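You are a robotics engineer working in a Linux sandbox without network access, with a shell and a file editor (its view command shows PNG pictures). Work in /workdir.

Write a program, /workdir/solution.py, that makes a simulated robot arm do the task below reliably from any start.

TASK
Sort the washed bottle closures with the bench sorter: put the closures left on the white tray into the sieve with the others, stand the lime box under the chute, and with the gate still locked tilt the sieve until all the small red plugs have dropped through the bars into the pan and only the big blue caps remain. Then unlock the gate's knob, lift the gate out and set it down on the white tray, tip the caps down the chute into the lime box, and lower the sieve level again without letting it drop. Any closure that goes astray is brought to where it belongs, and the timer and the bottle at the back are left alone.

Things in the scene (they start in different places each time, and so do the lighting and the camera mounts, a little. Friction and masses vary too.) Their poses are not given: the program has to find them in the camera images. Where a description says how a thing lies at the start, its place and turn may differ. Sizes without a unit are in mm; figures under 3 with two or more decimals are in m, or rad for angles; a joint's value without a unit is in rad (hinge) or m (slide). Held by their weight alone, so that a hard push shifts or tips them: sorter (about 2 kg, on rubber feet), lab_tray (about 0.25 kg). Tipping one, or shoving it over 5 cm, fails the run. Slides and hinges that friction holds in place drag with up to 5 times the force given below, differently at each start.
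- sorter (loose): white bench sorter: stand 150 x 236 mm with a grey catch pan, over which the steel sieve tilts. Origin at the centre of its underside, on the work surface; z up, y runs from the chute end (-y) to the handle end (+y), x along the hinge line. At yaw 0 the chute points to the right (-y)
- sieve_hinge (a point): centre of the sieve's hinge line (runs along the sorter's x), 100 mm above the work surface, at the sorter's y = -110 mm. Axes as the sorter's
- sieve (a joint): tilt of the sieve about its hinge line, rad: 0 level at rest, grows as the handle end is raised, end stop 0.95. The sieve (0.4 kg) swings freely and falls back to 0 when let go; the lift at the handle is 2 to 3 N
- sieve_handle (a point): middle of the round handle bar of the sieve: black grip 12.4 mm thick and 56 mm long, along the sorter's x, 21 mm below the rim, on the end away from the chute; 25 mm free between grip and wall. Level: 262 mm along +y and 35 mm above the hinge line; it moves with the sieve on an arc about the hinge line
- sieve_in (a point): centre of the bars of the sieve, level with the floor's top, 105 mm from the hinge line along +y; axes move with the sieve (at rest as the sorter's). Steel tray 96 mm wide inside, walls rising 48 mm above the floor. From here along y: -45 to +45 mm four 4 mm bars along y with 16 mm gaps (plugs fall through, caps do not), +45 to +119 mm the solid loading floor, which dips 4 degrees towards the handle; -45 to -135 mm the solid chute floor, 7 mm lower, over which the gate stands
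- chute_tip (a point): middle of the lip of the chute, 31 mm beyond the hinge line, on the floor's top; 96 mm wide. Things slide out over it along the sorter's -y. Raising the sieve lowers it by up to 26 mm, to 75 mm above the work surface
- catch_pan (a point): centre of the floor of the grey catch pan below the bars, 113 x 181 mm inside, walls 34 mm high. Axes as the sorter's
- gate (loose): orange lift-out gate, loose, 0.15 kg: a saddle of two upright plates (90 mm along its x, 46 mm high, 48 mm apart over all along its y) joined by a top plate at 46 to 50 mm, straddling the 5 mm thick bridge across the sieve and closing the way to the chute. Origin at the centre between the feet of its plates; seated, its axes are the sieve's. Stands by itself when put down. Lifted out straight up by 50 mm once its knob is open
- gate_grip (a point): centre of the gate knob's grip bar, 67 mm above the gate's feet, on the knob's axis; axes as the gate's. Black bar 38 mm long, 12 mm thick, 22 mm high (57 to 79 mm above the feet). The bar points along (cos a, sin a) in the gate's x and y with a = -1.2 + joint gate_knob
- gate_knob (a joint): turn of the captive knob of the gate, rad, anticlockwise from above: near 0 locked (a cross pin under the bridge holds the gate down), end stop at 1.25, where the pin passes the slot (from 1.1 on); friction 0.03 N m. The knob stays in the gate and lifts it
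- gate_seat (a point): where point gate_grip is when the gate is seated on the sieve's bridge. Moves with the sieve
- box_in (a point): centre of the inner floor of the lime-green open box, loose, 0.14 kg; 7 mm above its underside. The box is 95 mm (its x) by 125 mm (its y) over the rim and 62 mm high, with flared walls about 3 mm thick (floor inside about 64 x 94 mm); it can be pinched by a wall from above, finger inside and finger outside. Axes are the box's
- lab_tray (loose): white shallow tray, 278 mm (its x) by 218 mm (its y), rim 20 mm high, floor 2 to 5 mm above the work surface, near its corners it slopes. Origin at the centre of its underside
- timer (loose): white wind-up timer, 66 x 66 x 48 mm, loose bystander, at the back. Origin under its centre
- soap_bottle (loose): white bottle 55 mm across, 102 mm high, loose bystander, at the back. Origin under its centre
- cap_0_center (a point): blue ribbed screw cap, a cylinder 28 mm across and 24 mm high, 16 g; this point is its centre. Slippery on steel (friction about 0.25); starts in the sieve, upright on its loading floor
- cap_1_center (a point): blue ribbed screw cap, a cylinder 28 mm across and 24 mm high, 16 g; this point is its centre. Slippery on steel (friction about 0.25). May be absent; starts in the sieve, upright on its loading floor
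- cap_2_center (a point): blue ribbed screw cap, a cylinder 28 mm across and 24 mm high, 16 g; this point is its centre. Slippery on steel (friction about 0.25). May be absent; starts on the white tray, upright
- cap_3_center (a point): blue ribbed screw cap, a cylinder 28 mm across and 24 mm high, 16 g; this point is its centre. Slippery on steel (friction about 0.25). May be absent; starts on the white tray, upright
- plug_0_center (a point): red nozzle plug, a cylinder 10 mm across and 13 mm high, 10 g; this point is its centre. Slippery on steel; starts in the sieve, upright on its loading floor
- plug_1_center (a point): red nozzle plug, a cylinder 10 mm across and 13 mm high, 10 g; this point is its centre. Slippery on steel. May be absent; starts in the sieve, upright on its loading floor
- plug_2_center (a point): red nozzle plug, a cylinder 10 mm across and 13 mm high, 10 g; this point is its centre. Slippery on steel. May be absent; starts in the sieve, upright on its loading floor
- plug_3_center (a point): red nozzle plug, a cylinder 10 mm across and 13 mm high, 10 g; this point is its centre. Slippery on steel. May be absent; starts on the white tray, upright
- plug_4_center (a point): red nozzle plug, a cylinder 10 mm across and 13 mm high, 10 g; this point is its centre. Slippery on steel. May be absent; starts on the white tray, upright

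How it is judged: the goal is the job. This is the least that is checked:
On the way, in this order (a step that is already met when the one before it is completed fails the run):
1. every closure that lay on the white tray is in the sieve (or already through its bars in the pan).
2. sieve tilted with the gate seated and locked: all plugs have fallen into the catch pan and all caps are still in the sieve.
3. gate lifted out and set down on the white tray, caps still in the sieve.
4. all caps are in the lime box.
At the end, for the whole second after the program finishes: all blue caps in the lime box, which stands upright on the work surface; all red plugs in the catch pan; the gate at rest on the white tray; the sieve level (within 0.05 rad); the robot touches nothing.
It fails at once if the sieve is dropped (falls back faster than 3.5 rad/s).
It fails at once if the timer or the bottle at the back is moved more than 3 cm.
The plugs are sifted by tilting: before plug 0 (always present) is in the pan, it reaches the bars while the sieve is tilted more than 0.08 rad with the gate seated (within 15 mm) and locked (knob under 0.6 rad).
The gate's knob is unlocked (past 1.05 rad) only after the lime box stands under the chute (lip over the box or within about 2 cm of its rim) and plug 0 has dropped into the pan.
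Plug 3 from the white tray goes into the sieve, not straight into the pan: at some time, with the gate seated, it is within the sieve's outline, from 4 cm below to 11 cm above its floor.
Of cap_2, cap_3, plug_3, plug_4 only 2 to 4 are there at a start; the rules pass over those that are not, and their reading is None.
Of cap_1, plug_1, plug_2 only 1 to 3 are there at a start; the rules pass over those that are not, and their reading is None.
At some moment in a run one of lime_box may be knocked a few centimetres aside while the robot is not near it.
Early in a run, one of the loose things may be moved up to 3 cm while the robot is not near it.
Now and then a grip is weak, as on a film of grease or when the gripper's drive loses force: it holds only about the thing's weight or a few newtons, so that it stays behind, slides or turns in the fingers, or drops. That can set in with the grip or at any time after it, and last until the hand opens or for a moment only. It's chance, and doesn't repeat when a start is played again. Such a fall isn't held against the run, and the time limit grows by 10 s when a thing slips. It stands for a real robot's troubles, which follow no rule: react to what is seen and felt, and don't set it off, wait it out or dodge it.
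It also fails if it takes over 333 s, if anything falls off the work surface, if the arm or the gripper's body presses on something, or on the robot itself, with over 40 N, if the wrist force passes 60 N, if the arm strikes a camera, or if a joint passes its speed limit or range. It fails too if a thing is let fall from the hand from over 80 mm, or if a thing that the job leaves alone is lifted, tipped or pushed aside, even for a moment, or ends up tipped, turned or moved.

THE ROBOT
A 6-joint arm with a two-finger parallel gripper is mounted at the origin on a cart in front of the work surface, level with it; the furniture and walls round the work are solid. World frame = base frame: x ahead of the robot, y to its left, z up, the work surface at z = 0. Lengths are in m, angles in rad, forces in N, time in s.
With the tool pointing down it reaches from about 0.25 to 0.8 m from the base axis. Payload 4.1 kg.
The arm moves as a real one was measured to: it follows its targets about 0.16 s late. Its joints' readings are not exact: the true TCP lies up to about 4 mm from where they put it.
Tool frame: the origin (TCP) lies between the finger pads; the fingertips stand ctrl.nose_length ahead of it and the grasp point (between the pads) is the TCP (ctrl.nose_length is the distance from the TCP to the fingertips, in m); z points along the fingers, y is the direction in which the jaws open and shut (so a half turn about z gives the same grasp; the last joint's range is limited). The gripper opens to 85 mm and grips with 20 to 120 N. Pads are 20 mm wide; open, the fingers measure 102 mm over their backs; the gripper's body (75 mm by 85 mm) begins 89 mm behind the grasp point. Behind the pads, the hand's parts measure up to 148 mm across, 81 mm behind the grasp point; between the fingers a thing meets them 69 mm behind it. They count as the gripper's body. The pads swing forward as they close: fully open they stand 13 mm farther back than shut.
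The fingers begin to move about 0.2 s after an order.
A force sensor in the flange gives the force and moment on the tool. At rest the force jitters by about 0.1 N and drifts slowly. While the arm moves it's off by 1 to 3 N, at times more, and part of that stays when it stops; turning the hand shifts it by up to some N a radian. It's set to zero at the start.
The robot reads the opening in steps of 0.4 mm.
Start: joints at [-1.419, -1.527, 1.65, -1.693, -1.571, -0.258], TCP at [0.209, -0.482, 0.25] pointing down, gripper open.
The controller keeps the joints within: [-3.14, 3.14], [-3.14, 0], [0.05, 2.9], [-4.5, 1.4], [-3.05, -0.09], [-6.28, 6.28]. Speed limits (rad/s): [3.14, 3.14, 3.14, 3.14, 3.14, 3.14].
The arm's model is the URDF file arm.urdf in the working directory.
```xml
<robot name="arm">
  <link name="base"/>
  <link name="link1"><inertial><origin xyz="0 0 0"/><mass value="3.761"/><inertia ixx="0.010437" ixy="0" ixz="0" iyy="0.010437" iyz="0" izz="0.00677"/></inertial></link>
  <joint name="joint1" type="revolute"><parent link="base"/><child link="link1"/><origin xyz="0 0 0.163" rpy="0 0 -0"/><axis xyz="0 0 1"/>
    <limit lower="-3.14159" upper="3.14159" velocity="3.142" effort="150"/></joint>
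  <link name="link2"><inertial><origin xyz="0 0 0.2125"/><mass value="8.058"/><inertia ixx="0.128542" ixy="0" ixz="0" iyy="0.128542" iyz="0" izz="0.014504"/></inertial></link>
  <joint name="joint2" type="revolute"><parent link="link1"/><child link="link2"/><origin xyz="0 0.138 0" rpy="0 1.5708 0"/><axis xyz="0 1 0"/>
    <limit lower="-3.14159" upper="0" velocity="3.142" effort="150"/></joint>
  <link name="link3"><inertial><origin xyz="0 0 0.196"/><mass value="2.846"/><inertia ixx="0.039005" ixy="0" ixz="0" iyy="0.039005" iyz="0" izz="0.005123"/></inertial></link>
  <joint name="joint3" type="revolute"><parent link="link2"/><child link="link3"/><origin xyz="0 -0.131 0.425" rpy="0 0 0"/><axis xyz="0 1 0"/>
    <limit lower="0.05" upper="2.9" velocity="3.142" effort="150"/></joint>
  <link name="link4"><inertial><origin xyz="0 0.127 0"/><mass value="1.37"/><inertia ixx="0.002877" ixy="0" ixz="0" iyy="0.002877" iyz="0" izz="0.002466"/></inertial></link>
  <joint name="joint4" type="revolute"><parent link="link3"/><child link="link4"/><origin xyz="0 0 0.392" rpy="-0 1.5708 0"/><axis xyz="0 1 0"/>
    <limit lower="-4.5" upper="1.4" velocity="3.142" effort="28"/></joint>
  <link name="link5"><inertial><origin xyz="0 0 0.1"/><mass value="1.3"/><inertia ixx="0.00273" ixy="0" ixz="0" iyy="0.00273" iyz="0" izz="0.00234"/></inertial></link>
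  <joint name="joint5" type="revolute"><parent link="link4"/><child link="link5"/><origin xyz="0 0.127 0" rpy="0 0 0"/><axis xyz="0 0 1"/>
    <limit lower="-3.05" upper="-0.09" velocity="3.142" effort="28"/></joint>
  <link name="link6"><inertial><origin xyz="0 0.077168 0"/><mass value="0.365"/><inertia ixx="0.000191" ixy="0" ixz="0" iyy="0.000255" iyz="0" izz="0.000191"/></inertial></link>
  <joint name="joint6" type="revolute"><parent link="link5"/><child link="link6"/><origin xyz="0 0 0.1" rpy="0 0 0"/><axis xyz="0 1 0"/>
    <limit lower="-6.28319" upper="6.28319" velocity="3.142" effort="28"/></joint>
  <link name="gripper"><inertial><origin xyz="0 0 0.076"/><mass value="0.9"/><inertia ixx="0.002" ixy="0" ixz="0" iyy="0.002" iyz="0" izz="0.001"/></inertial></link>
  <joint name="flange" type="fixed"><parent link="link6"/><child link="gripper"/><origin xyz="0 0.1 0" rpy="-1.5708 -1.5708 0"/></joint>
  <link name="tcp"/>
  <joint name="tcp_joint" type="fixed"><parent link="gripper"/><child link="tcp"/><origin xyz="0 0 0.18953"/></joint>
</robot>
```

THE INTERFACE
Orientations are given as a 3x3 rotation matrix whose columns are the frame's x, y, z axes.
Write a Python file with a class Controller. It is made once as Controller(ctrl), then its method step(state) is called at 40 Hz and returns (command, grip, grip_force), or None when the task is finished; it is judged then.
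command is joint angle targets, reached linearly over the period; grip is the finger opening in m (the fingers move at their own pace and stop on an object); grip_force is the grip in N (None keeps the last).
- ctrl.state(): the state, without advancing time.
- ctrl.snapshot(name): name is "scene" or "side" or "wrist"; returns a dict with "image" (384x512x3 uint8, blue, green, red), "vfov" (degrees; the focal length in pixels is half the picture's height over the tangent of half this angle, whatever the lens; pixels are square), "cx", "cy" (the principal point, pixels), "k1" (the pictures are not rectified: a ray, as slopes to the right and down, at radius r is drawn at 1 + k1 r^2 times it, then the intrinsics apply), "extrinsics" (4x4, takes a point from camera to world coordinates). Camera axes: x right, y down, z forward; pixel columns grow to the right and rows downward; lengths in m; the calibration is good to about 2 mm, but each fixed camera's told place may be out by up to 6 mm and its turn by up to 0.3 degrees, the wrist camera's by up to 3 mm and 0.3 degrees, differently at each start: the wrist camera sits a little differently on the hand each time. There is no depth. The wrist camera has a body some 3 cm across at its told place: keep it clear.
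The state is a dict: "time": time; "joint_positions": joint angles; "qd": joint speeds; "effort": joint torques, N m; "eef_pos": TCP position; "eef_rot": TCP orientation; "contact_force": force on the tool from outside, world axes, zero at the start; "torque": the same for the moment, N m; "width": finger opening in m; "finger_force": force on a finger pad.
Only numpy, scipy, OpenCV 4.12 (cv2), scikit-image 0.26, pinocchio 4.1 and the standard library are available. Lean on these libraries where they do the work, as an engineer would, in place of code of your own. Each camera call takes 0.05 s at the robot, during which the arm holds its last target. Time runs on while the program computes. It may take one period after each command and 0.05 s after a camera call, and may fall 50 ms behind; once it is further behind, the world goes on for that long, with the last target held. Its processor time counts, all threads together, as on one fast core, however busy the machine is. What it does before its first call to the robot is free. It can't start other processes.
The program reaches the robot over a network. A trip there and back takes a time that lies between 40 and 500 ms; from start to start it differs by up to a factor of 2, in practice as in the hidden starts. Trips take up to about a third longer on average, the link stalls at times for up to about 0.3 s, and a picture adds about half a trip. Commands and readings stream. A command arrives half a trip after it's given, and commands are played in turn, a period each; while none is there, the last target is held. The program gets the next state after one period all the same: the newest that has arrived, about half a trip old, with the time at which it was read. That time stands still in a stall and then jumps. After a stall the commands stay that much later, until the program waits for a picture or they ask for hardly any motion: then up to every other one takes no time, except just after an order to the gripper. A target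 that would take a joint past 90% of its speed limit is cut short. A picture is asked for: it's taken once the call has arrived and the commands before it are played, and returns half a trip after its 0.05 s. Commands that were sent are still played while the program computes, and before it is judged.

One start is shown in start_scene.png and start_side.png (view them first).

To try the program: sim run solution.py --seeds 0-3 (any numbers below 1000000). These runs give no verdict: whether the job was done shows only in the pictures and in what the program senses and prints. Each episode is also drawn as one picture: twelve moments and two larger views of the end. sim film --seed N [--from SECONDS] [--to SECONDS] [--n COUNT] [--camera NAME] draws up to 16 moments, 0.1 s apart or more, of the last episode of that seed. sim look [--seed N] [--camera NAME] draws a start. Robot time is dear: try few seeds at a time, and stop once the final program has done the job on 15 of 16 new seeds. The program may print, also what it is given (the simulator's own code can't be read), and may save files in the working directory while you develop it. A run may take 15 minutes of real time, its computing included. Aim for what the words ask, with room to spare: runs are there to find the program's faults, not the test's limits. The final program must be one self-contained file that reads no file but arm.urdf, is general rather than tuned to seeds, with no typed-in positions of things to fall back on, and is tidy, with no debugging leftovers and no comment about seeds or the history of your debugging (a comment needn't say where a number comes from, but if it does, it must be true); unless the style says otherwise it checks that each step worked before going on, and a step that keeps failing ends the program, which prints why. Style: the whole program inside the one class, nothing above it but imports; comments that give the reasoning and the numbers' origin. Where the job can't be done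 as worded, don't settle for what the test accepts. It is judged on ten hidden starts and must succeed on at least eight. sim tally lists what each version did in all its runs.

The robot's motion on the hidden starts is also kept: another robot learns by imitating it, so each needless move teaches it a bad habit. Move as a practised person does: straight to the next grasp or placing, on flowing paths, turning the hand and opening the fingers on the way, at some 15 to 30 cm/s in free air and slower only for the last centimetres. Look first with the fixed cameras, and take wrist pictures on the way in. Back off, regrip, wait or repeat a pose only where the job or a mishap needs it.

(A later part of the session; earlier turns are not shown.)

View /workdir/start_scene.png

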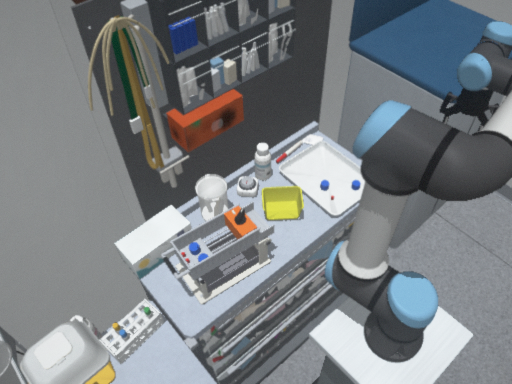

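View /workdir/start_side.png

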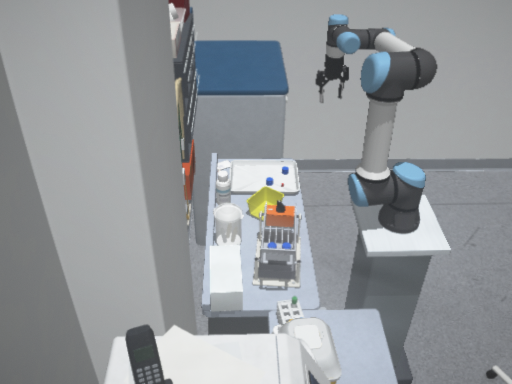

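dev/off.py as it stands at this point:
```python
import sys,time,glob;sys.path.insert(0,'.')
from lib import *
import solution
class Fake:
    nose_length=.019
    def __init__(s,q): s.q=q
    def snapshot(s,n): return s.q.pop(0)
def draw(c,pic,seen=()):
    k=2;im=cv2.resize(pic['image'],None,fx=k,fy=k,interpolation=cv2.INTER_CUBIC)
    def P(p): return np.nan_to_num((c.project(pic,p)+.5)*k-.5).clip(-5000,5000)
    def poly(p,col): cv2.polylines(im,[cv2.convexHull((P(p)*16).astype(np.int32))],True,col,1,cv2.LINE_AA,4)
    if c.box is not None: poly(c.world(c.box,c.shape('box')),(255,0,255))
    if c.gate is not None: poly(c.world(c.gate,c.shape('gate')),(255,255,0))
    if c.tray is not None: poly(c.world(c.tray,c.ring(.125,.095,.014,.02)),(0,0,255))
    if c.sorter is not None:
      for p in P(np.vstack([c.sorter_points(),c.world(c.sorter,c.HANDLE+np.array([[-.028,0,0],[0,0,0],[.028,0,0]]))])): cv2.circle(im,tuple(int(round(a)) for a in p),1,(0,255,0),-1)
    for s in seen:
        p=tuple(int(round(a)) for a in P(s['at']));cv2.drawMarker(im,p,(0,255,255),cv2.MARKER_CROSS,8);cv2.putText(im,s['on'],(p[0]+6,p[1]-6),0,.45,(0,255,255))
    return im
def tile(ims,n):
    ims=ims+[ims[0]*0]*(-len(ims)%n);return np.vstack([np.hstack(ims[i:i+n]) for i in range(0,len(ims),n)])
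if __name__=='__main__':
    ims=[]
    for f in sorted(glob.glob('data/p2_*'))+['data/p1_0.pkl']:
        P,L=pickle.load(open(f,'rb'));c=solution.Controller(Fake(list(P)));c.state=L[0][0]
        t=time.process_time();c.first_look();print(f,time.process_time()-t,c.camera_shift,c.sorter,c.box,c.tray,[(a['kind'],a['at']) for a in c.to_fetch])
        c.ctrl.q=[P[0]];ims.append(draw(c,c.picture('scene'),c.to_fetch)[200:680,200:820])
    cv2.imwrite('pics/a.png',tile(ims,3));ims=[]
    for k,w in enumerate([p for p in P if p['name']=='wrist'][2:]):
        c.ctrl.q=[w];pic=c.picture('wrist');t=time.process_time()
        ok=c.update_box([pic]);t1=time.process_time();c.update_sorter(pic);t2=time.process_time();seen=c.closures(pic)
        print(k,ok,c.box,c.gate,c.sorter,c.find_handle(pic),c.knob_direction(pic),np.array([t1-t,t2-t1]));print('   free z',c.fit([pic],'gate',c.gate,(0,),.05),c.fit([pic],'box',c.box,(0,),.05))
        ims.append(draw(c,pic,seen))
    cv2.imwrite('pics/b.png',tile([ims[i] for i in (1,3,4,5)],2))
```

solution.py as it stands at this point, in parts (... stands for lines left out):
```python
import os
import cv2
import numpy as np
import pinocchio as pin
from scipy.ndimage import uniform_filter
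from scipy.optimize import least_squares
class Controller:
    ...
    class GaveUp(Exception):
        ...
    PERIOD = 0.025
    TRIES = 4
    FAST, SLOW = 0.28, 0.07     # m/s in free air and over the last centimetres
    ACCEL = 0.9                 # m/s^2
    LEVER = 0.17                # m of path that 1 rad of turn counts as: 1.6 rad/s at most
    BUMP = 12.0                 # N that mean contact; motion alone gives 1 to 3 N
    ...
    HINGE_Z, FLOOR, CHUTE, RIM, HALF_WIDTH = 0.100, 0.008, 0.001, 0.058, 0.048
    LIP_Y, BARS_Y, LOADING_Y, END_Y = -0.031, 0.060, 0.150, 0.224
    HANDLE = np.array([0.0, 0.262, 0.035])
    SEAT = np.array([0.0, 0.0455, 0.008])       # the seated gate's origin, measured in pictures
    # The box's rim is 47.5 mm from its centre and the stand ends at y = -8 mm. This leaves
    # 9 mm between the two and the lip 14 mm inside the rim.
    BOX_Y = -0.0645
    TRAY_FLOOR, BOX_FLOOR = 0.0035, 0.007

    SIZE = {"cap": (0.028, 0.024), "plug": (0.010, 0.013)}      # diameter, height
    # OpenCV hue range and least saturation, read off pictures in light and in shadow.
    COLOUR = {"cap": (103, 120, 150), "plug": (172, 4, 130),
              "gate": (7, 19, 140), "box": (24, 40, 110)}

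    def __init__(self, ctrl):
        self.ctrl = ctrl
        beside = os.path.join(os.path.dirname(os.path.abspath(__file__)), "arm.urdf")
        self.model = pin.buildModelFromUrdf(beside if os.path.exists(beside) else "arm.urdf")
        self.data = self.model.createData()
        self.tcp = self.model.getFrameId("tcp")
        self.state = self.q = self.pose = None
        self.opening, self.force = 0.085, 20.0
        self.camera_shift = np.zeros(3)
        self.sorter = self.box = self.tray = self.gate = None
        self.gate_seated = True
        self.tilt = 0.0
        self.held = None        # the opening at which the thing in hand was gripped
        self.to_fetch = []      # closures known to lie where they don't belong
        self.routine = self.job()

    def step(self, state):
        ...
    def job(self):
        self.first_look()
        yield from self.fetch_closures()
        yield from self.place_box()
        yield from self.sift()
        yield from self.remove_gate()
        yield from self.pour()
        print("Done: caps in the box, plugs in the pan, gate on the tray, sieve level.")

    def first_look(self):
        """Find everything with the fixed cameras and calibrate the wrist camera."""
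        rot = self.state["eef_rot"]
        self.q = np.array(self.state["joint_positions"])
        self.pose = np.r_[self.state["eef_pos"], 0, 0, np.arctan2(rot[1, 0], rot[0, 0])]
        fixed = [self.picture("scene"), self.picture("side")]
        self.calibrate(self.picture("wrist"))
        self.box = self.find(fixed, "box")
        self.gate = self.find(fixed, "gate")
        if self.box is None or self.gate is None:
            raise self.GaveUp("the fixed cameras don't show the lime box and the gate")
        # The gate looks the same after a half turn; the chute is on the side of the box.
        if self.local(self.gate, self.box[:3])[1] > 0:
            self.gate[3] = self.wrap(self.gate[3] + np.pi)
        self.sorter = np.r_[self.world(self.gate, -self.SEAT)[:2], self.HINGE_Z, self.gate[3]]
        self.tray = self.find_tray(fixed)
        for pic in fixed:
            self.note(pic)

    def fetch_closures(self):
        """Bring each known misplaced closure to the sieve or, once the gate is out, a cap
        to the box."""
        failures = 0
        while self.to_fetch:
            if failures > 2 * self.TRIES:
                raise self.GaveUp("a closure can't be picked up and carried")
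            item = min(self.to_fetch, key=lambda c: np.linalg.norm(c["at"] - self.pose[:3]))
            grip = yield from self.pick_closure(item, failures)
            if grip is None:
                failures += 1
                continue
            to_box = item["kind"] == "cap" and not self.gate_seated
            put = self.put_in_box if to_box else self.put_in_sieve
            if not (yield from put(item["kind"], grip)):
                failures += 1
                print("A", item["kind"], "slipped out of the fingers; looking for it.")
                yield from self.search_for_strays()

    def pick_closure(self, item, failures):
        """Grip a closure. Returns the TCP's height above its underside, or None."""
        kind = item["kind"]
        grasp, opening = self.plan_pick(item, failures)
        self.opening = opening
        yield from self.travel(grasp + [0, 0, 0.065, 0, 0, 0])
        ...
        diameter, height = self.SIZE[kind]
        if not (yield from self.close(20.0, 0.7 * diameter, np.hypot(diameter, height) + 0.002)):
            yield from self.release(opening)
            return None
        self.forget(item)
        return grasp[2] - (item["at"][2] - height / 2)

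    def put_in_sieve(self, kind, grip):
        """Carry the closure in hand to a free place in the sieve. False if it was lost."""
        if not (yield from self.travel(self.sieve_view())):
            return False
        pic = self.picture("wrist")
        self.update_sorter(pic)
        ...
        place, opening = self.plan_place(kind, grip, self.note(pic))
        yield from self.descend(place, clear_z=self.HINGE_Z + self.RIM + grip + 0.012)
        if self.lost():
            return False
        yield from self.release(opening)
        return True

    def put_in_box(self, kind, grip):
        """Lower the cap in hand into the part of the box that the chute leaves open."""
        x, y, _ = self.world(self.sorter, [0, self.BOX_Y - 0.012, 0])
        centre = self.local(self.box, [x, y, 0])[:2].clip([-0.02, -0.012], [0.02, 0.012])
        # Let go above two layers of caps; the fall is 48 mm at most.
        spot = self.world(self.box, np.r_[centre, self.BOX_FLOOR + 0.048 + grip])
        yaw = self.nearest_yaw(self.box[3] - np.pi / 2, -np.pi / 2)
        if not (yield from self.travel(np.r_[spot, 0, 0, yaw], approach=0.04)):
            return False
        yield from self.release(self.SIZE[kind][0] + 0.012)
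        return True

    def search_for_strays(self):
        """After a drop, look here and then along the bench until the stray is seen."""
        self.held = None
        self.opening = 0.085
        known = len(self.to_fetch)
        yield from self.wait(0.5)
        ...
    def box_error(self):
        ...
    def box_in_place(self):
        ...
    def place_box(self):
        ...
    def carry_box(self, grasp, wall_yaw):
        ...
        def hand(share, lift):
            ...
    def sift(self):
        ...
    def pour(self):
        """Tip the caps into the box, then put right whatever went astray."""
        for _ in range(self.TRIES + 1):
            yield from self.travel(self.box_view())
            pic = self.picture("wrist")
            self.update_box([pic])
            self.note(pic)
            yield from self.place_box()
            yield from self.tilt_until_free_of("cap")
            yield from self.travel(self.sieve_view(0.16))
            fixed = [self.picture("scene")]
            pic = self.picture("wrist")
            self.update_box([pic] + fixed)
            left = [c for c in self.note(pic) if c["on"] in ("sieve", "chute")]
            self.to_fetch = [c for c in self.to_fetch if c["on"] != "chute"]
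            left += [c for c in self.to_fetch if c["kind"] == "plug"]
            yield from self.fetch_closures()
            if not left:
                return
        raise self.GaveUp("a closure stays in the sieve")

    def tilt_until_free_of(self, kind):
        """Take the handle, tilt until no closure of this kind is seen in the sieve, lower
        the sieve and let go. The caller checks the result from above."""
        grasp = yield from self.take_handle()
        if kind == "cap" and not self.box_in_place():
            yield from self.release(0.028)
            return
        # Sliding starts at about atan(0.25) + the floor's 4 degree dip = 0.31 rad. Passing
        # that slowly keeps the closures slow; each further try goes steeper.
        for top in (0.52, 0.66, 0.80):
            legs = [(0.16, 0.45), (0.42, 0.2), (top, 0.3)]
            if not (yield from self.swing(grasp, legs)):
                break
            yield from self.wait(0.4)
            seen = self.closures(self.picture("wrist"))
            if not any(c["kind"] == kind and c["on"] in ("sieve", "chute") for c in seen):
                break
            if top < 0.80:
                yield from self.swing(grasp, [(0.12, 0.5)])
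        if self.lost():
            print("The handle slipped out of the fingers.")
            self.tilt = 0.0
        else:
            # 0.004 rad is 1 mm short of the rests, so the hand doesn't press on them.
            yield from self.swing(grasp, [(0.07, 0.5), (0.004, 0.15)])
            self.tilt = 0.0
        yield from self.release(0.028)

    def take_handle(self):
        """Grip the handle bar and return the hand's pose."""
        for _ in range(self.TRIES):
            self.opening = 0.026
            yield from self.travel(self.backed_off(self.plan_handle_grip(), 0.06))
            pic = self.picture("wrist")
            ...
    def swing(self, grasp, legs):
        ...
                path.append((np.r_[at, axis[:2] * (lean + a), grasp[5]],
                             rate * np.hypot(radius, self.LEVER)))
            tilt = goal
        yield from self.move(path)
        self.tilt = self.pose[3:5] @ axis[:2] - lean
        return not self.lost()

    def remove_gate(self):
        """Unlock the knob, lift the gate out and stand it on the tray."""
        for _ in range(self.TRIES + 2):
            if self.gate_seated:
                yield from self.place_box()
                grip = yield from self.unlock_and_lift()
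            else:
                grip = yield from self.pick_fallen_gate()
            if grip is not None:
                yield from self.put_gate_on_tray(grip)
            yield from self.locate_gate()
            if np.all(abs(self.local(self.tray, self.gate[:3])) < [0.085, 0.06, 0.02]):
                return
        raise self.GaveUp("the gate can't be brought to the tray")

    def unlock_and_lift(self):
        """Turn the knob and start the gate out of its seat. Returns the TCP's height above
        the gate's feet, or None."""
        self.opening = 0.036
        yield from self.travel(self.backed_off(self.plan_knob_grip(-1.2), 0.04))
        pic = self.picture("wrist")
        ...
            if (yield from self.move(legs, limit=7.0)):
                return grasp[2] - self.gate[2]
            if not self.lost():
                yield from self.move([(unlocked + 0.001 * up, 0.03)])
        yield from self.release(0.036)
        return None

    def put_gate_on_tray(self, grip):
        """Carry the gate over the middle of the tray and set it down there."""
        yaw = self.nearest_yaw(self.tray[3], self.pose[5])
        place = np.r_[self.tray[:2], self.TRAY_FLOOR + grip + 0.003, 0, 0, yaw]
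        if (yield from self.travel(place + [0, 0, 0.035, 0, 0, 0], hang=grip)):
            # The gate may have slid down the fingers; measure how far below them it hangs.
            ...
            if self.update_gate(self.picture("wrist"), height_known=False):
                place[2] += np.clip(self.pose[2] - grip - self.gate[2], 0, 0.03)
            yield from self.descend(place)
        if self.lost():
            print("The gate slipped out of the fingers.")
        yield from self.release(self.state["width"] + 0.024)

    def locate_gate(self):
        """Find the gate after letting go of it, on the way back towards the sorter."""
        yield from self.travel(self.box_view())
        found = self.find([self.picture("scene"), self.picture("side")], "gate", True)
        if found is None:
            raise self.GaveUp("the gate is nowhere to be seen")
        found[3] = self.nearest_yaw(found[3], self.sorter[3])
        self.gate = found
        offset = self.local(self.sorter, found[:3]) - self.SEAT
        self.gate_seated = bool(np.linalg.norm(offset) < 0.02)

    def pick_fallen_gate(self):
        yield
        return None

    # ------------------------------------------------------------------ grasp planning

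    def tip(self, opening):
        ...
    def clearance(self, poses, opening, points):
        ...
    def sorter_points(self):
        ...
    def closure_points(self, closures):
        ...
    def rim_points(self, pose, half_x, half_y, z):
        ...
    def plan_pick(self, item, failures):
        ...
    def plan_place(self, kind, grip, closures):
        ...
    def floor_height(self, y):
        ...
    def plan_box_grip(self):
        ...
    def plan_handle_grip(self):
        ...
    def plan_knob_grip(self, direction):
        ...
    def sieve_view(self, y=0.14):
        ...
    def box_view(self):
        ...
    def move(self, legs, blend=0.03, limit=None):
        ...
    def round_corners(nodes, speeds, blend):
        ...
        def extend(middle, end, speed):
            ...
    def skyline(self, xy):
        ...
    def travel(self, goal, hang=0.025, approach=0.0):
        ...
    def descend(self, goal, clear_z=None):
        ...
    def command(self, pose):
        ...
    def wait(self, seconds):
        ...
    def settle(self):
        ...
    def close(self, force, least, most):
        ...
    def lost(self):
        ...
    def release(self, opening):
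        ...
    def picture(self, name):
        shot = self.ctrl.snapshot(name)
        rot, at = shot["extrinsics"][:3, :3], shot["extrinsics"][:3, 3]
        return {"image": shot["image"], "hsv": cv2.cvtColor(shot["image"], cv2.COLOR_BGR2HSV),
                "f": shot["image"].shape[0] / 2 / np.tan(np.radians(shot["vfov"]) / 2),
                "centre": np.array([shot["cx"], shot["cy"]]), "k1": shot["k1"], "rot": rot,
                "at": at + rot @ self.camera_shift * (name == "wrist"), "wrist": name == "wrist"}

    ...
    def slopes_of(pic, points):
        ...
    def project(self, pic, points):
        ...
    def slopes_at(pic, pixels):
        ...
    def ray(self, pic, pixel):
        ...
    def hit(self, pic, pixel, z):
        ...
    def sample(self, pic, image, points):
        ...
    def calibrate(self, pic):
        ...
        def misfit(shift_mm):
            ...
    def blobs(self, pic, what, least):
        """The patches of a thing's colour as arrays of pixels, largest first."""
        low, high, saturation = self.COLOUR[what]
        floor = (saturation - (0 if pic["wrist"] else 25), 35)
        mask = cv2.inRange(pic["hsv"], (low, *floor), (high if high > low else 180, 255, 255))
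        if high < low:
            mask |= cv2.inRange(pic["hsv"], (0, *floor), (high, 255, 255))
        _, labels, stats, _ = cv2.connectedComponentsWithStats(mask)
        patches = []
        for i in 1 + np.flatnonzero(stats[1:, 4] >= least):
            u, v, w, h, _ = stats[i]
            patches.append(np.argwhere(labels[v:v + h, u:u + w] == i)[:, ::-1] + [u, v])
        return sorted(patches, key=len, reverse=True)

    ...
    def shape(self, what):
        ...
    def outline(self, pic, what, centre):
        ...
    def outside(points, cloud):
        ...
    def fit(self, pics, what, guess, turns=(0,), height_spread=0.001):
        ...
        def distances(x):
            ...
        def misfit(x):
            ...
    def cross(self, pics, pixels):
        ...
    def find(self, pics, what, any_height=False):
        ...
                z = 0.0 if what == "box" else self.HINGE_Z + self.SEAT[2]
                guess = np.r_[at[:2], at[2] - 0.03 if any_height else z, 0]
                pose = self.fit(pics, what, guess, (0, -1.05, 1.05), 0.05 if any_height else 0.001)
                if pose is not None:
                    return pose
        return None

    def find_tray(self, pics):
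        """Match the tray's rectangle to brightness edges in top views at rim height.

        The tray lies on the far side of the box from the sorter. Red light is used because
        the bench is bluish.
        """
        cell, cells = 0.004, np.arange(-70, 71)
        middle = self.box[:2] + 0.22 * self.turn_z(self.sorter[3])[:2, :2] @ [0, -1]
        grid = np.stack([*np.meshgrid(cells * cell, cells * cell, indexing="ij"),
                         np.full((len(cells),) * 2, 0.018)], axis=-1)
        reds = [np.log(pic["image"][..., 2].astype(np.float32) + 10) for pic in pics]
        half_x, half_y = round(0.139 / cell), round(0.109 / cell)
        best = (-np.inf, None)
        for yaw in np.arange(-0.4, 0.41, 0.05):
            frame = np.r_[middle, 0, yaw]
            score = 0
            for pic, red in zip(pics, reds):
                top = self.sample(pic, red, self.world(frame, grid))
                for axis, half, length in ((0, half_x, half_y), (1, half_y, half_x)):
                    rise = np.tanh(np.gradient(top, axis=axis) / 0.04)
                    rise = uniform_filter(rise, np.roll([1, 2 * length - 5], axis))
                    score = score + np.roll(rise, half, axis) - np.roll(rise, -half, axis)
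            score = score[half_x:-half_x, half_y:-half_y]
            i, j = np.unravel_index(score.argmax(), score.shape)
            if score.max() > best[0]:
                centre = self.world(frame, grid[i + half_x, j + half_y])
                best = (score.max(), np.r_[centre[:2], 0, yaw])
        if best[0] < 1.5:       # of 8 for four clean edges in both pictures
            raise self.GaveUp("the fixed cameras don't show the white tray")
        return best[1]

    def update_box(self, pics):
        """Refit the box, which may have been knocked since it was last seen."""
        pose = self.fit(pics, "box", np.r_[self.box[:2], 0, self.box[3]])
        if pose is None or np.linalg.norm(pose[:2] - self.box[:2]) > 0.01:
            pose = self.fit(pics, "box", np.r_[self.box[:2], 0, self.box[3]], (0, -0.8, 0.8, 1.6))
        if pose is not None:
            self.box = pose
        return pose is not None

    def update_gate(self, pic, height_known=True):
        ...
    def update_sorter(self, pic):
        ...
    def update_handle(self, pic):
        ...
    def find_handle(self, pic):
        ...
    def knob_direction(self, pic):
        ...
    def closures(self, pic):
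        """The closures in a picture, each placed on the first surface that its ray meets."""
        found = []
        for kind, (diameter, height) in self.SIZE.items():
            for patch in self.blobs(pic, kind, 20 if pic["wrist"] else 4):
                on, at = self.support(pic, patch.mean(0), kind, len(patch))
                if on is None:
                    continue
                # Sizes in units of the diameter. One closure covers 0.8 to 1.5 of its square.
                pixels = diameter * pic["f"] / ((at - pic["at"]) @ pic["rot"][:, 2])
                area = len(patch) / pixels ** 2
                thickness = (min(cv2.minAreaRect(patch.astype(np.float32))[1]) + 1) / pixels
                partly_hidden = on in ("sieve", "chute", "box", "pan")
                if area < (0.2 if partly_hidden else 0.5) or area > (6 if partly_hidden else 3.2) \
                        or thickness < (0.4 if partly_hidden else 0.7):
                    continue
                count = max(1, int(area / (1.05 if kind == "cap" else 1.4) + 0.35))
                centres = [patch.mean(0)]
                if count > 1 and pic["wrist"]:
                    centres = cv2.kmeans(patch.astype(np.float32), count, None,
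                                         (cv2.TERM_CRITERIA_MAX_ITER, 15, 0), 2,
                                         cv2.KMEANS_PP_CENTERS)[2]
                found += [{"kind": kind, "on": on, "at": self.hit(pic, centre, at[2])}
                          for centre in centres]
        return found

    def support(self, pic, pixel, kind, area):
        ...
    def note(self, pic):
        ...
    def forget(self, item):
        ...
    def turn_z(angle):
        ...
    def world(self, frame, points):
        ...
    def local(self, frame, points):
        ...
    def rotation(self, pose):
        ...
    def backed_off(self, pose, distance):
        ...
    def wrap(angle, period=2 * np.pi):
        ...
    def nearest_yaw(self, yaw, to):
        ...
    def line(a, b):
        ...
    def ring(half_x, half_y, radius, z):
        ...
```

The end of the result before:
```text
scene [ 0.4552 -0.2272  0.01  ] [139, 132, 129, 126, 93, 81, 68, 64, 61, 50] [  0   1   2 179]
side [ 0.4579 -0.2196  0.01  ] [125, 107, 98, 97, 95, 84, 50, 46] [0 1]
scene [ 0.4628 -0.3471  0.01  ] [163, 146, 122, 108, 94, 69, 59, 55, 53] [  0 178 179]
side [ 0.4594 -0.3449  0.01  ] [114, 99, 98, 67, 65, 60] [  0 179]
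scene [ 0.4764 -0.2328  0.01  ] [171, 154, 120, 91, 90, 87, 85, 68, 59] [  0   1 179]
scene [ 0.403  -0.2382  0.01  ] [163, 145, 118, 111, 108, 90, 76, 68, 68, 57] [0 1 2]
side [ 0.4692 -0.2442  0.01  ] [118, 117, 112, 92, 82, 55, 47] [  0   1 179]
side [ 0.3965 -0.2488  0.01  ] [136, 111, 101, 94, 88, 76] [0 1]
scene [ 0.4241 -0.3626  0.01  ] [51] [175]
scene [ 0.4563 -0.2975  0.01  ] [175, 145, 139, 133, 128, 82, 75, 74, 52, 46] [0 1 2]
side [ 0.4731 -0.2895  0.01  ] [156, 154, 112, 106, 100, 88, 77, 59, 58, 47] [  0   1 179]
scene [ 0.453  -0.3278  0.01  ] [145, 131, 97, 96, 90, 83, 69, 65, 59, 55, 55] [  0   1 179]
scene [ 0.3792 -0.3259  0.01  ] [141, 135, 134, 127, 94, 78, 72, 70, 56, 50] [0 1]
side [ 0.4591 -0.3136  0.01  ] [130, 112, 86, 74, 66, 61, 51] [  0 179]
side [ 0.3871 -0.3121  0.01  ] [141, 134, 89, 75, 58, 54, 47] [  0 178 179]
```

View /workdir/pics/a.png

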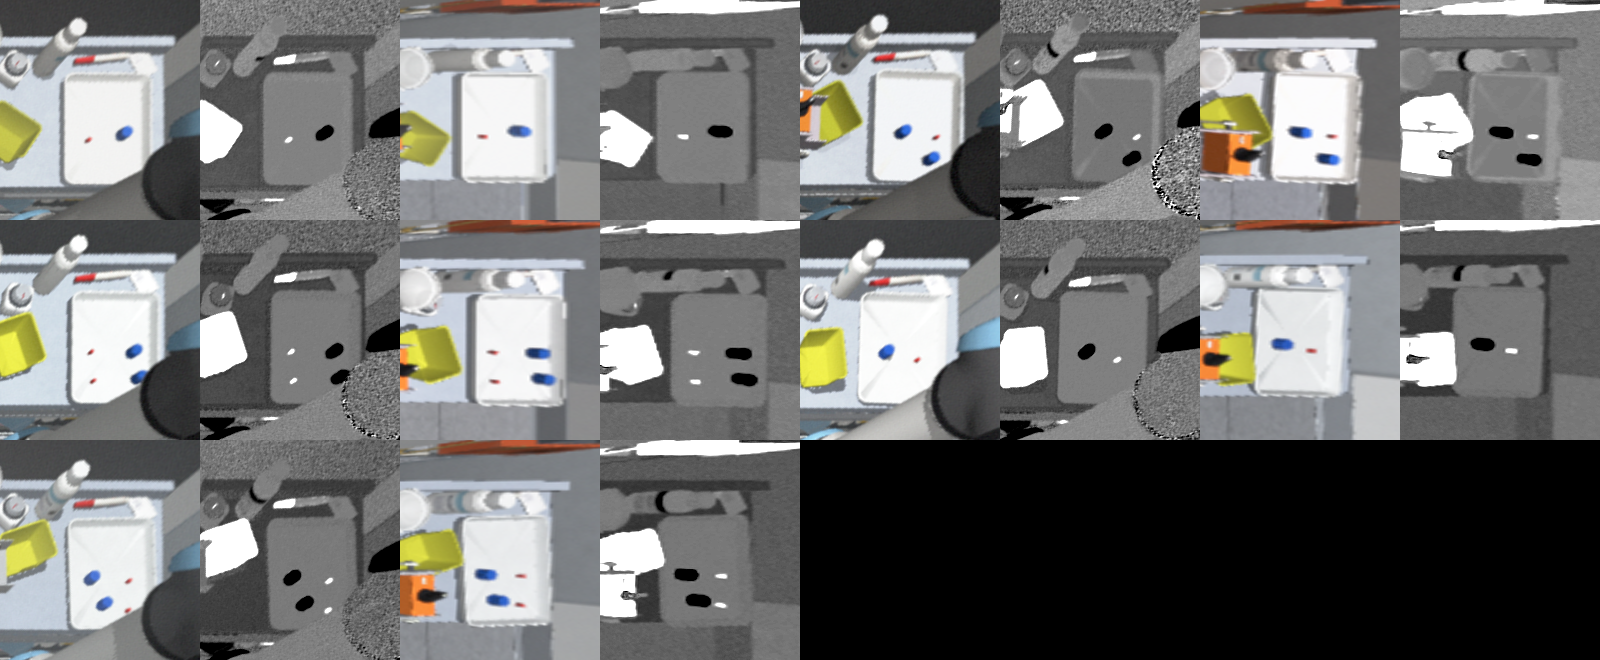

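```bash
cd /workdir; python - <<'E'
s=open('solution.py').read()
def rep(a,b):
    global s
    assert s.count(a)==1,a
    s=s.replace(a,b)
rep('''    # OpenCV hue range and least saturation, read off pictures in light and in shadow.
    COLOUR = {"cap": (103, 120, 150), "plug": (172, 4, 130),
              "gate": (7, 19, 140), "box": (24, 40, 110)}''','''    # OpenCV hue range, then least saturation for the wrist camera and for the softer fixed
    # cameras; read off pictures in light and in shadow.
    COLOUR = {"cap": (103, 120, 150, 120), "plug": (172, 4, 130, 60),
              "gate": (7, 19, 140, 115), "box": (24, 40, 110, 85)}''')
rep('''        low, high, saturation = self.COLOUR[what]
        floor = (saturation - (0 if pic["wrist"] else 25), 35)''','''        low, high, near, far = self.COLOUR[what]
        floor = (near if pic["wrist"] else far, 35)''')
rep('20 if pic["wrist"] else 4','20 if pic["wrist"] else 3')
rep('''                if area < (0.2 if partly_hidden else 0.5) or area > (6 if partly_hidden else 3.2) \\
                        or thickness < (0.4 if partly_hidden else 0.7):
                    continue''','''                lenient = partly_hidden or not pic["wrist"]
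                if area < (0.2 if lenient else 0.5) or area > (6 if partly_hidden else 3.2) \\
                        or thickness < (0.3 if lenient else 0.7):
                    continue''')
a=s.index('    def find_tray');b=s.index('    def update_box')
s=s[:a]+'''    def find_tray(self, pics):
        """Match the tray's rectangle to top views at rim height: bright and neutral inside,
        not so in a band round it. The bench is bluish and the floor dark.

        The tray lies on the far side of the box from the sorter.
        """
        cell, cells = 0.005, np.arange(-60, 61)
        middle = self.box[:2] + 0.22 * self.turn_z(self.sorter[3])[:2, :2] @ [0, -1]
        grid = np.stack([*np.meshgrid(cells * cell, cells * cell, indexing="ij"),
                         np.full((len(cells),) * 2, 0.018)], axis=-1)
        whites = []
        for pic in pics:
            blue, _, red = cv2.split(np.log(pic["image"].astype(np.float32) + 10))
            white = red - 4 * np.maximum(blue - red, 0) - 4 * np.maximum(red - blue - 0.2, 0)
            top = self.sample(pic, white, self.world(np.r_[middle, 0, 0], grid))
            whites.append(np.clip(1 + (white - np.percentile(top, 93)) / 0.6, 0, 1))
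        size = np.array([0.278, 0.218]) / cell
        inner, outer = 2 * np.round(size / 2).astype(int) - 1, 2 * np.round(size / 2).astype(int) + 7
        best = (-np.inf, None)
        for yaw in np.arange(-0.4, 0.41, 0.05):
            points = self.world(np.r_[middle, 0, yaw], grid)
            top = np.mean([self.sample(pic, w, points) for pic, w in zip(pics, whites)], axis=0)
            inside = uniform_filter(top, inner, mode="constant")
            band = (uniform_filter(top, outer, mode="constant") * outer.prod()
                    - inside * inner.prod()) / (outer.prod() - inner.prod())
            score = inside - 0.5 * band
            if score.max() > best[0]:
                centre = points[np.unravel_index(score.argmax(), score.shape)]
                best = (score.max(), np.r_[centre[:2], 0, yaw])
        if best[0] < 0.25:      # of 1 for a tray in full light and in full view
            raise self.GaveUp("the fixed cameras don't show the white tray")
        return best[1]

'''+s[b:]
rep('''        self.calibrate(self.picture("wrist"))
''','''        wrist = self.picture("wrist")
        self.calibrate(wrist)
''')
rep('''        for pic in fixed:
            self.note(pic)
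''','''        for pic in fixed + [wrist]:
            self.note(pic)
''')
rep('''        yield from self.place_box()
        yield from self.sift()''','''        yield from self.place_box()
        yield from self.fetch_closures()
        yield from self.sift()''')
open('solution.py','w').write(s)
E
python dev/off.py | head -5
cat > dev/tail.py <<'E'

import pickle, time as _time, inspect, traceback
_Base = Controller
class Controller(_Base):
    def __init__(s, ctrl):
        super().__init__(ctrl); s.L=[]; s.P=[]; s.E=[]; s.name=None; s.pend=None
        np.set_printoptions(precision=4,suppress=True,linewidth=200)
        for n in ('pick_closure','put_in_sieve','put_in_box','search_for_strays','place_box','carry_box','sift','pour','take_handle','swing','remove_gate','unlock_and_lift','put_gate_on_tray','locate_gate','pick_fallen_gate','descend','close','release','travel'):
            if hasattr(s,n): setattr(s,n,s.wrapg(n,getattr(s,n)))
    def wrapg(s,n,f):
        def g(*a,**k):
            t=s.state['time'];s.E.append((t,'>'+n,str(a)[:150]))
            r=yield from f(*a,**k)
            s.E.append((s.state['time'],'<'+n,str(r)+' w=%.4f'%s.state['width']));return r
        return g
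    def snapstate(s):
        import copy
        return copy.deepcopy({k:getattr(s,k) for k in('box','gate','sorter','tray','tilt','gate_seated','held','pose','to_fetch','camera_shift')})
    def picture(s,n):
        p=super().picture(n)
        if s.name is None: s.name='r%d'%(abs(p['at'][0])*1e6);print('LOG',s.name)
        s.P.append([s.state['time'],n,{k:v for k,v in p.items() if k!='hsv'},s.snapstate(),None]);return p
    def dump(s):
        with open('data/%s.pkl'%s.name,'wb' if not hasattr(s,'dumped') else 'ab') as f: pickle.dump((s.L,s.P,s.E),f)
        s.L=[];s.P=[];s.E=[];s.dumped=1
    def step(s,st):
        try: r=super().step(st)
        except Exception: traceback.print_exc();print(traceback.format_exc());r=None
        for p in s.P:
            if p[4] is None: p[4]=s.snapstate()
        s.L.append(np.r_[st['time'],s.pose,st['eef_pos'],st['contact_force'],st['width'],s.opening,st['finger_force'],st['torque']])
        if r is None or len(s.L)>=8: s.dump()
        return r
E
cat > dev/run.sh <<'E'
cd /workdir; cat solution.py dev/tail.py $2 > dbg.py; sim run dbg.py --seeds $1 | tee dev/last.txt
python - <<'P'
import re,os
t=open('dev/last.txt').read()
for m in re.finditer(r'seed (\d+): .*?LOG (r\d+)',t,re.S): os.replace('data/%s.pkl'%m[2],'data/s%s.pkl'%m[1])
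P
E
cat > dev/show.py <<'E'
from off import *
def load(seed):
    L,P,E=[],[],[]
    with open(f'data/s{seed}.pkl','rb') as f:
        while True:
            try: a,b,c=pickle.load(f)
            except Exception: break
            L+=a;P+=b;E+=c
    for p in P: p[2]['hsv']=cv2.cvtColor(p[2]['image'],cv2.COLOR_BGR2HSV)
    return np.array(L),P,E
def ctl(st):
    import copy
    c=solution.Controller(Fake([]));c.__dict__.update(copy.deepcopy(st));return c
if __name__=='__main__':
    L,P,E=load(sys.argv[1]);mode=sys.argv[2]
    t0,t1=(float(a) for a in sys.argv[3:5]) if len(sys.argv)>4 else (0,1e9)
    if 'e' in mode:
        for e in E:
            if t0<=e[0]<=t1 and (e[1] not in('>travel','>release','>close','<release') or 'v' in mode): print('%.2f'%e[0],*e[1:])
    if 'l' in mode:
        for l in L[(L[:,0]>=t0)&(L[:,0]<=t1)][::int(sys.argv[5]) if len(sys.argv)>5 else 4]: print('%.2f'%l[0],l[1:7],l[7:10],l[10:13].round(1),'%.4f %.3f %.1f'%tuple(l[13:16]),l[16:].round(2))
    if 'p' in mode:
        ims=[]
        for t,n,pic,a,b in P:
            if t0<=t<=t1:
                c=ctl(b);c.tilt=a['tilt'];im=draw(c,pic,c.closures(pic));cv2.putText(im,'%.1f %s'%(t,n),(10,40),0,1.2,(0,0,255),3);ims.append(im)
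        n=2 if len(ims)<=4 else 3 if len(ims)<=9 else 4 if len(ims)<=20 else 5
        o=tile(ims,n);cv2.imwrite('pics/a.png',cv2.resize(o,None,fx=2000/o.shape[1],fy=2000/o.shape[1],interpolation=cv2.INTER_AREA))
E
bash dev/run.sh 0; python dev/show.py 0 ep
```

```text
data/p2_11210.pkl 0.11878254999999993 [-0.0001  0.0011 -0.0005] [0.4906 0.1387 0.1    0.0885] [ 0.4558 -0.0035 -0.0002  1.0267] [ 0.4802 -0.2626  0.     -0.    ] [('cap', array([ 0.4725, -0.3043,  0.0155])), ('plug', array([ 0.4594, -0.2188,  0.01  ]))]
data/p2_11658.pkl 0.12654795099999983 [-0.0007  0.0021  0.0017] [ 0.4351  0.0302  0.1    -0.0786] [ 0.4985 -0.0589  0.0001  0.4713] [ 0.4855 -0.2935  0.     -0.05  ] [('cap', array([ 0.4702, -0.2551,  0.0155])), ('cap', array([ 0.4043, -0.3347,  0.0155])), ('plug', array([ 0.4601, -0.3527,  0.01  ]))]
data/p2_11859.pkl 0.1198548450000001 [-0.0001  0.0001  0.0017] [0.4483 0.1342 0.1    0.0275] [ 0.4718 -0.0286  0.0006  0.3237] [ 0.4808 -0.2888  0.     -0.05  ] [('cap', array([ 0.467 , -0.3493,  0.0155])), ('plug', array([ 0.3965, -0.2488,  0.01  ])), ('plug', array([ 0.4693, -0.2436,  0.01  ])), ('cap', array([ 0.4106, -0.3501,  0.0155]))]
data/p2_12815.pkl 0.12608169700000005 [-0.0004 -0.0015 -0.0009] [ 0.4671  0.093   0.1    -0.022 ] [ 0.4436 -0.0393 -0.0005  0.1196] [ 0.4837 -0.2492  0.     -0.    ] [('cap', array([ 0.4897, -0.2101,  0.0155])), ('plug', array([ 0.474 , -0.2896,  0.01  ]))]
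data/p1_0.pkl 0.12999266599999992 [-0.0009 -0.0013  0.0004] [ 0.4278  0.0585  0.1    -0.042 ] [ 0.5139 -0.0419 -0.0007  1.9048] [ 0.475  -0.2682  0.      0.05  ] [('cap', array([ 0.3995, -0.2476,  0.0155])), ('cap', array([ 0.4645, -0.2189,  0.0155])), ('plug', array([ 0.4586, -0.3156,  0.01  ])), ('plug', array([ 0.3936, -0.3269,  0.01  ]))]
seed 0: ran (100.29 s, 0.07 s of it while the program computed)
  peaks (forces smoothed over 0.04 s; joint_speed as a share of its limit): {'wrist_N': 23.3, 'joint_speed': 0.56}
  printed:
    LOG r123485
    Giving up: the gate can't be brought to the tray
seed 0 drawn, picture: /workdir/pics/film_12_0.png
1 run
0.00 >pick_closure ({'kind': 'plug', 'on': 'tray', 'at': array([ 0.3936, -0.3269,  0.01  ])}, 0)
2.39 <travel True w=0.0301
2.39 >descend (array([ 0.3907, -0.325 ,  0.0253,  0.    ,  0.    , -0.2618]),)
3.35 <descend True w=0.0301
4.02 <close True w=0.0070
4.02 <pick_closure 0.021820069204152248 w=0.0070
4.02 >put_in_sieve ('plug', np.float64(0.021820069204152248))
6.57 <travel True w=0.0070
6.57 >descend (array([0.4148, 0.2608, 0.1523, 0.    , 0.    , 0.0092]),)
7.76 <descend True w=0.0070
8.22 <put_in_sieve True w=0.0117
8.22 >pick_closure ({'kind': 'cap', 'on': 'tray', 'at': array([ 0.4695, -0.2298,  0.0155])}, 0)
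10.68 <travel True w=0.0481
10.68 >descend (array([ 0.4673, -0.2293,  0.0281,  0.    ,  0.    ,  0.    ]),)
11.63 <descend True w=0.0481
12.30 <close True w=0.0262
12.30 <pick_closure 0.02458934256055363 w=0.0262
12.30 >put_in_sieve ('cap', np.float64(0.02458934256055363))
14.57 <travel True w=0.0262
14.57 >descend (array([0.4513, 0.1776, 0.1356, 0.    , 0.    , 0.0089]),)
15.93 <descend True w=0.0262
16.37 <put_in_sieve True w=0.0297
16.37 >pick_closure ({'kind': 'cap', 'on': 'tray', 'at': array([ 0.4038, -0.2611,  0.0155])}, 0)
18.75 <travel True w=0.0481
18.75 >descend (array([ 0.4025, -0.2608,  0.0281,  0.    ,  0.    ,  0.    ]),)
19.77 <descend True w=0.0481
20.42 <close True w=0.0262
20.42 <pick_closure 0.02458934256055363 w=0.0262
20.42 >put_in_sieve ('cap', np.float64(0.02458934256055363))
22.75 <travel True w=0.0262
22.75 >descend (array([0.4115, 0.185 , 0.1356, 0.    , 0.    , 0.0095]),)
24.02 <descend True w=0.0262
24.68 <put_in_sieve True w=0.0321
24.68 >pick_closure ({'kind': 'plug', 'on': 'tray', 'at': array([ 0.4624, -0.3269,  0.01  ])}, 0)
27.27 <travel True w=0.0301
27.27 >descend (array([ 0.4641, -0.3271,  0.0253,  0.    ,  0.    ,  0.    ]),)
28.42 <descend True w=0.0301
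29.28 <close True w=0.0070
29.28 <pick_closure 0.021820069204152248 w=0.0070
29.28 >put_in_sieve ('plug', np.float64(0.021820069204152248))
31.82 <travel True w=0.0070
31.82 >descend (array([0.4148, 0.2612, 0.1523, 0.    , 0.    , 0.0096]),)
33.20 <descend True w=0.0070
33.63 <put_in_sieve True w=0.0129
33.63 >place_box ()
35.73 <travel True w=0.0360
35.73 >descend (array([ 0.4806, -0.0563,  0.0545,  0.0699, -0.2086, -1.2476]),)
36.87 <descend True w=0.0360
37.60 <close True w=0.0027
37.60 >carry_box (array([ 0.4806, -0.0563,  0.0545,  0.0699, -0.2086, -1.2476]), np.float64(-1.247584469208587))
39.51 <carry_box None w=0.0027
40.98 <travel True w=0.0301
40.98 <place_box None w=0.0301
40.98 >sift ()
40.98 >take_handle ()
43.11 <travel True w=0.0258
43.11 >descend (array([ 0.4272,  0.3277,  0.1403, -0.5   , -0.0048,  0.0096]),)
44.03 <descend True w=0.0258
44.71 <close True w=0.0098
44.71 <take_handle [ 0.4272  0.3277  0.1403 -0.5    -0.0048  0.0096] w=0.0098
44.71 >swing (array([ 0.4272,  0.3277,  0.1403, -0.5   , -0.0048,  0.0096]), [(0.16, 0.45), (0.42, 0.2), (0.52, 0.3)])
46.82 <swing True w=0.0098
47.24 >swing (array([ 0.4272,  0.3277,  0.1403, -0.5   , -0.0048,  0.0096]), [(0.07, 0.5), (0.004, 0.15)])
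48.98 <swing True w=0.0098
50.70 <travel True w=0.0282
50.70 >take_handle ()
52.15 <travel True w=0.0258
52.15 >descend (array([ 0.4263,  0.3267,  0.1403, -0.5   , -0.0063,  0.0125]),)
53.05 <descend True w=0.0258
53.62 <close True w=0.0102
53.62 <take_handle [ 0.4263  0.3267  0.1403 -0.5    -0.0063  0.0125] w=0.0102
53.62 >swing (array([ 0.4263,  0.3267,  0.1403, -0.5   , -0.0063,  0.0125]), [(0.16, 0.45), (0.42, 0.2), (0.52, 0.3)])
55.73 <swing True w=0.0102
56.18 >swing (array([ 0.4263,  0.3267,  0.1403, -0.5   , -0.0063,  0.0125]), [(0.07, 0.5), (0.004, 0.15)])
57.90 <swing True w=0.0102
59.71 <travel True w=0.0282
59.71 <sift None w=0.0282
59.71 >remove_gate ()
59.71 >place_box ()
61.43 <travel True w=0.0360
61.43 >descend (array([ 0.4515, -0.0845,  0.0544,  0.218 ,  0.0296,  0.135 ]),)
62.49 <descend True w=0.0360
63.28 <close True w=0.0027
63.28 >carry_box (array([ 0.4515, -0.0845,  0.0544,  0.218 ,  0.0296,  0.135 ]), np.float64(0.13498592946864774))
64.33 <carry_box None w=0.0027
65.57 <travel True w=0.0301
65.57 <place_box None w=0.0301
65.57 >unlock_and_lift ()
67.32 <travel True w=0.0360
67.32 >descend (array([ 0.4344,  0.1072,  0.186 ,  0.    ,  0.    , -1.1785]),)
68.16 <descend True w=0.0360
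68.92 <close False w=0.0086
69.33 <unlock_and_lift None w=0.0145
69.33 >locate_gate ()
70.78 <travel True w=0.0360
70.78 <locate_gate None w=0.0360
70.78 >place_box ()
70.78 <place_box None w=0.0360
70.78 >unlock_and_lift ()
72.67 <travel True w=0.0360
72.67 >descend (array([ 0.4355,  0.1094,  0.1799,  0.    ,  0.    , -1.2353]),)
73.71 <descend True w=0.0360
74.25 <close False w=0.0258
74.67 <unlock_and_lift None w=0.0321
74.67 >locate_gate ()
76.19 <travel True w=0.0360
76.19 <locate_gate None w=0.0360
76.19 >place_box ()
76.19 <place_box None w=0.0360
76.19 >unlock_and_lift ()
78.13 <travel True w=0.0360
78.13 >descend (array([ 0.4372,  0.1103,  0.1784,  0.    ,  0.    , -1.2518]),)
78.88 <descend True w=0.0360
79.86 <close False w=0.0266
80.42 <unlock_and_lift None w=0.0313
80.42 >locate_gate ()
81.93 <travel True w=0.0360
81.93 <locate_gate None w=0.0360
81.93 >place_box ()
81.93 <place_box None w=0.0360
81.93 >unlock_and_lift ()
83.91 <travel True w=0.0360
83.91 >descend (array([ 0.4374,  0.1104,  0.1795,  0.    ,  0.    , -1.2281]),)
84.79 <descend True w=0.0360
85.38 <close False w=0.0262
85.82 <unlock_and_lift None w=0.0301
85.82 >locate_gate ()
87.35 <travel True w=0.0360
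87.35 <locate_gate None w=0.0360
87.35 >place_box ()
87.35 <place_box None w=0.0360
87.35 >unlock_and_lift ()
89.42 <travel True w=0.0360
89.42 >descend (array([ 0.4374,  0.1107,  0.1786,  0.    ,  0.    , -1.1987]),)
90.33 <descend True w=0.0360
90.92 <close False w=0.0266
91.38 <unlock_and_lift None w=0.0328
91.38 >locate_gate ()
92.88 <travel True w=0.0360
92.88 <locate_gate None w=0.0360
92.88 >place_box ()
92.88 <place_box None w=0.0360
92.88 >unlock_and_lift ()
94.92 <travel True w=0.0360
94.92 >descend (array([ 0.4374,  0.1109,  0.1788,  0.    ,  0.    , -1.1978]),)
95.83 <descend True w=0.0360
96.40 <close False w=0.0266
96.83 <unlock_and_lift None w=0.0301
96.83 >locate_gate ()
98.33 <travel True w=0.0360
98.33 <locate_gate None w=0.0360
```

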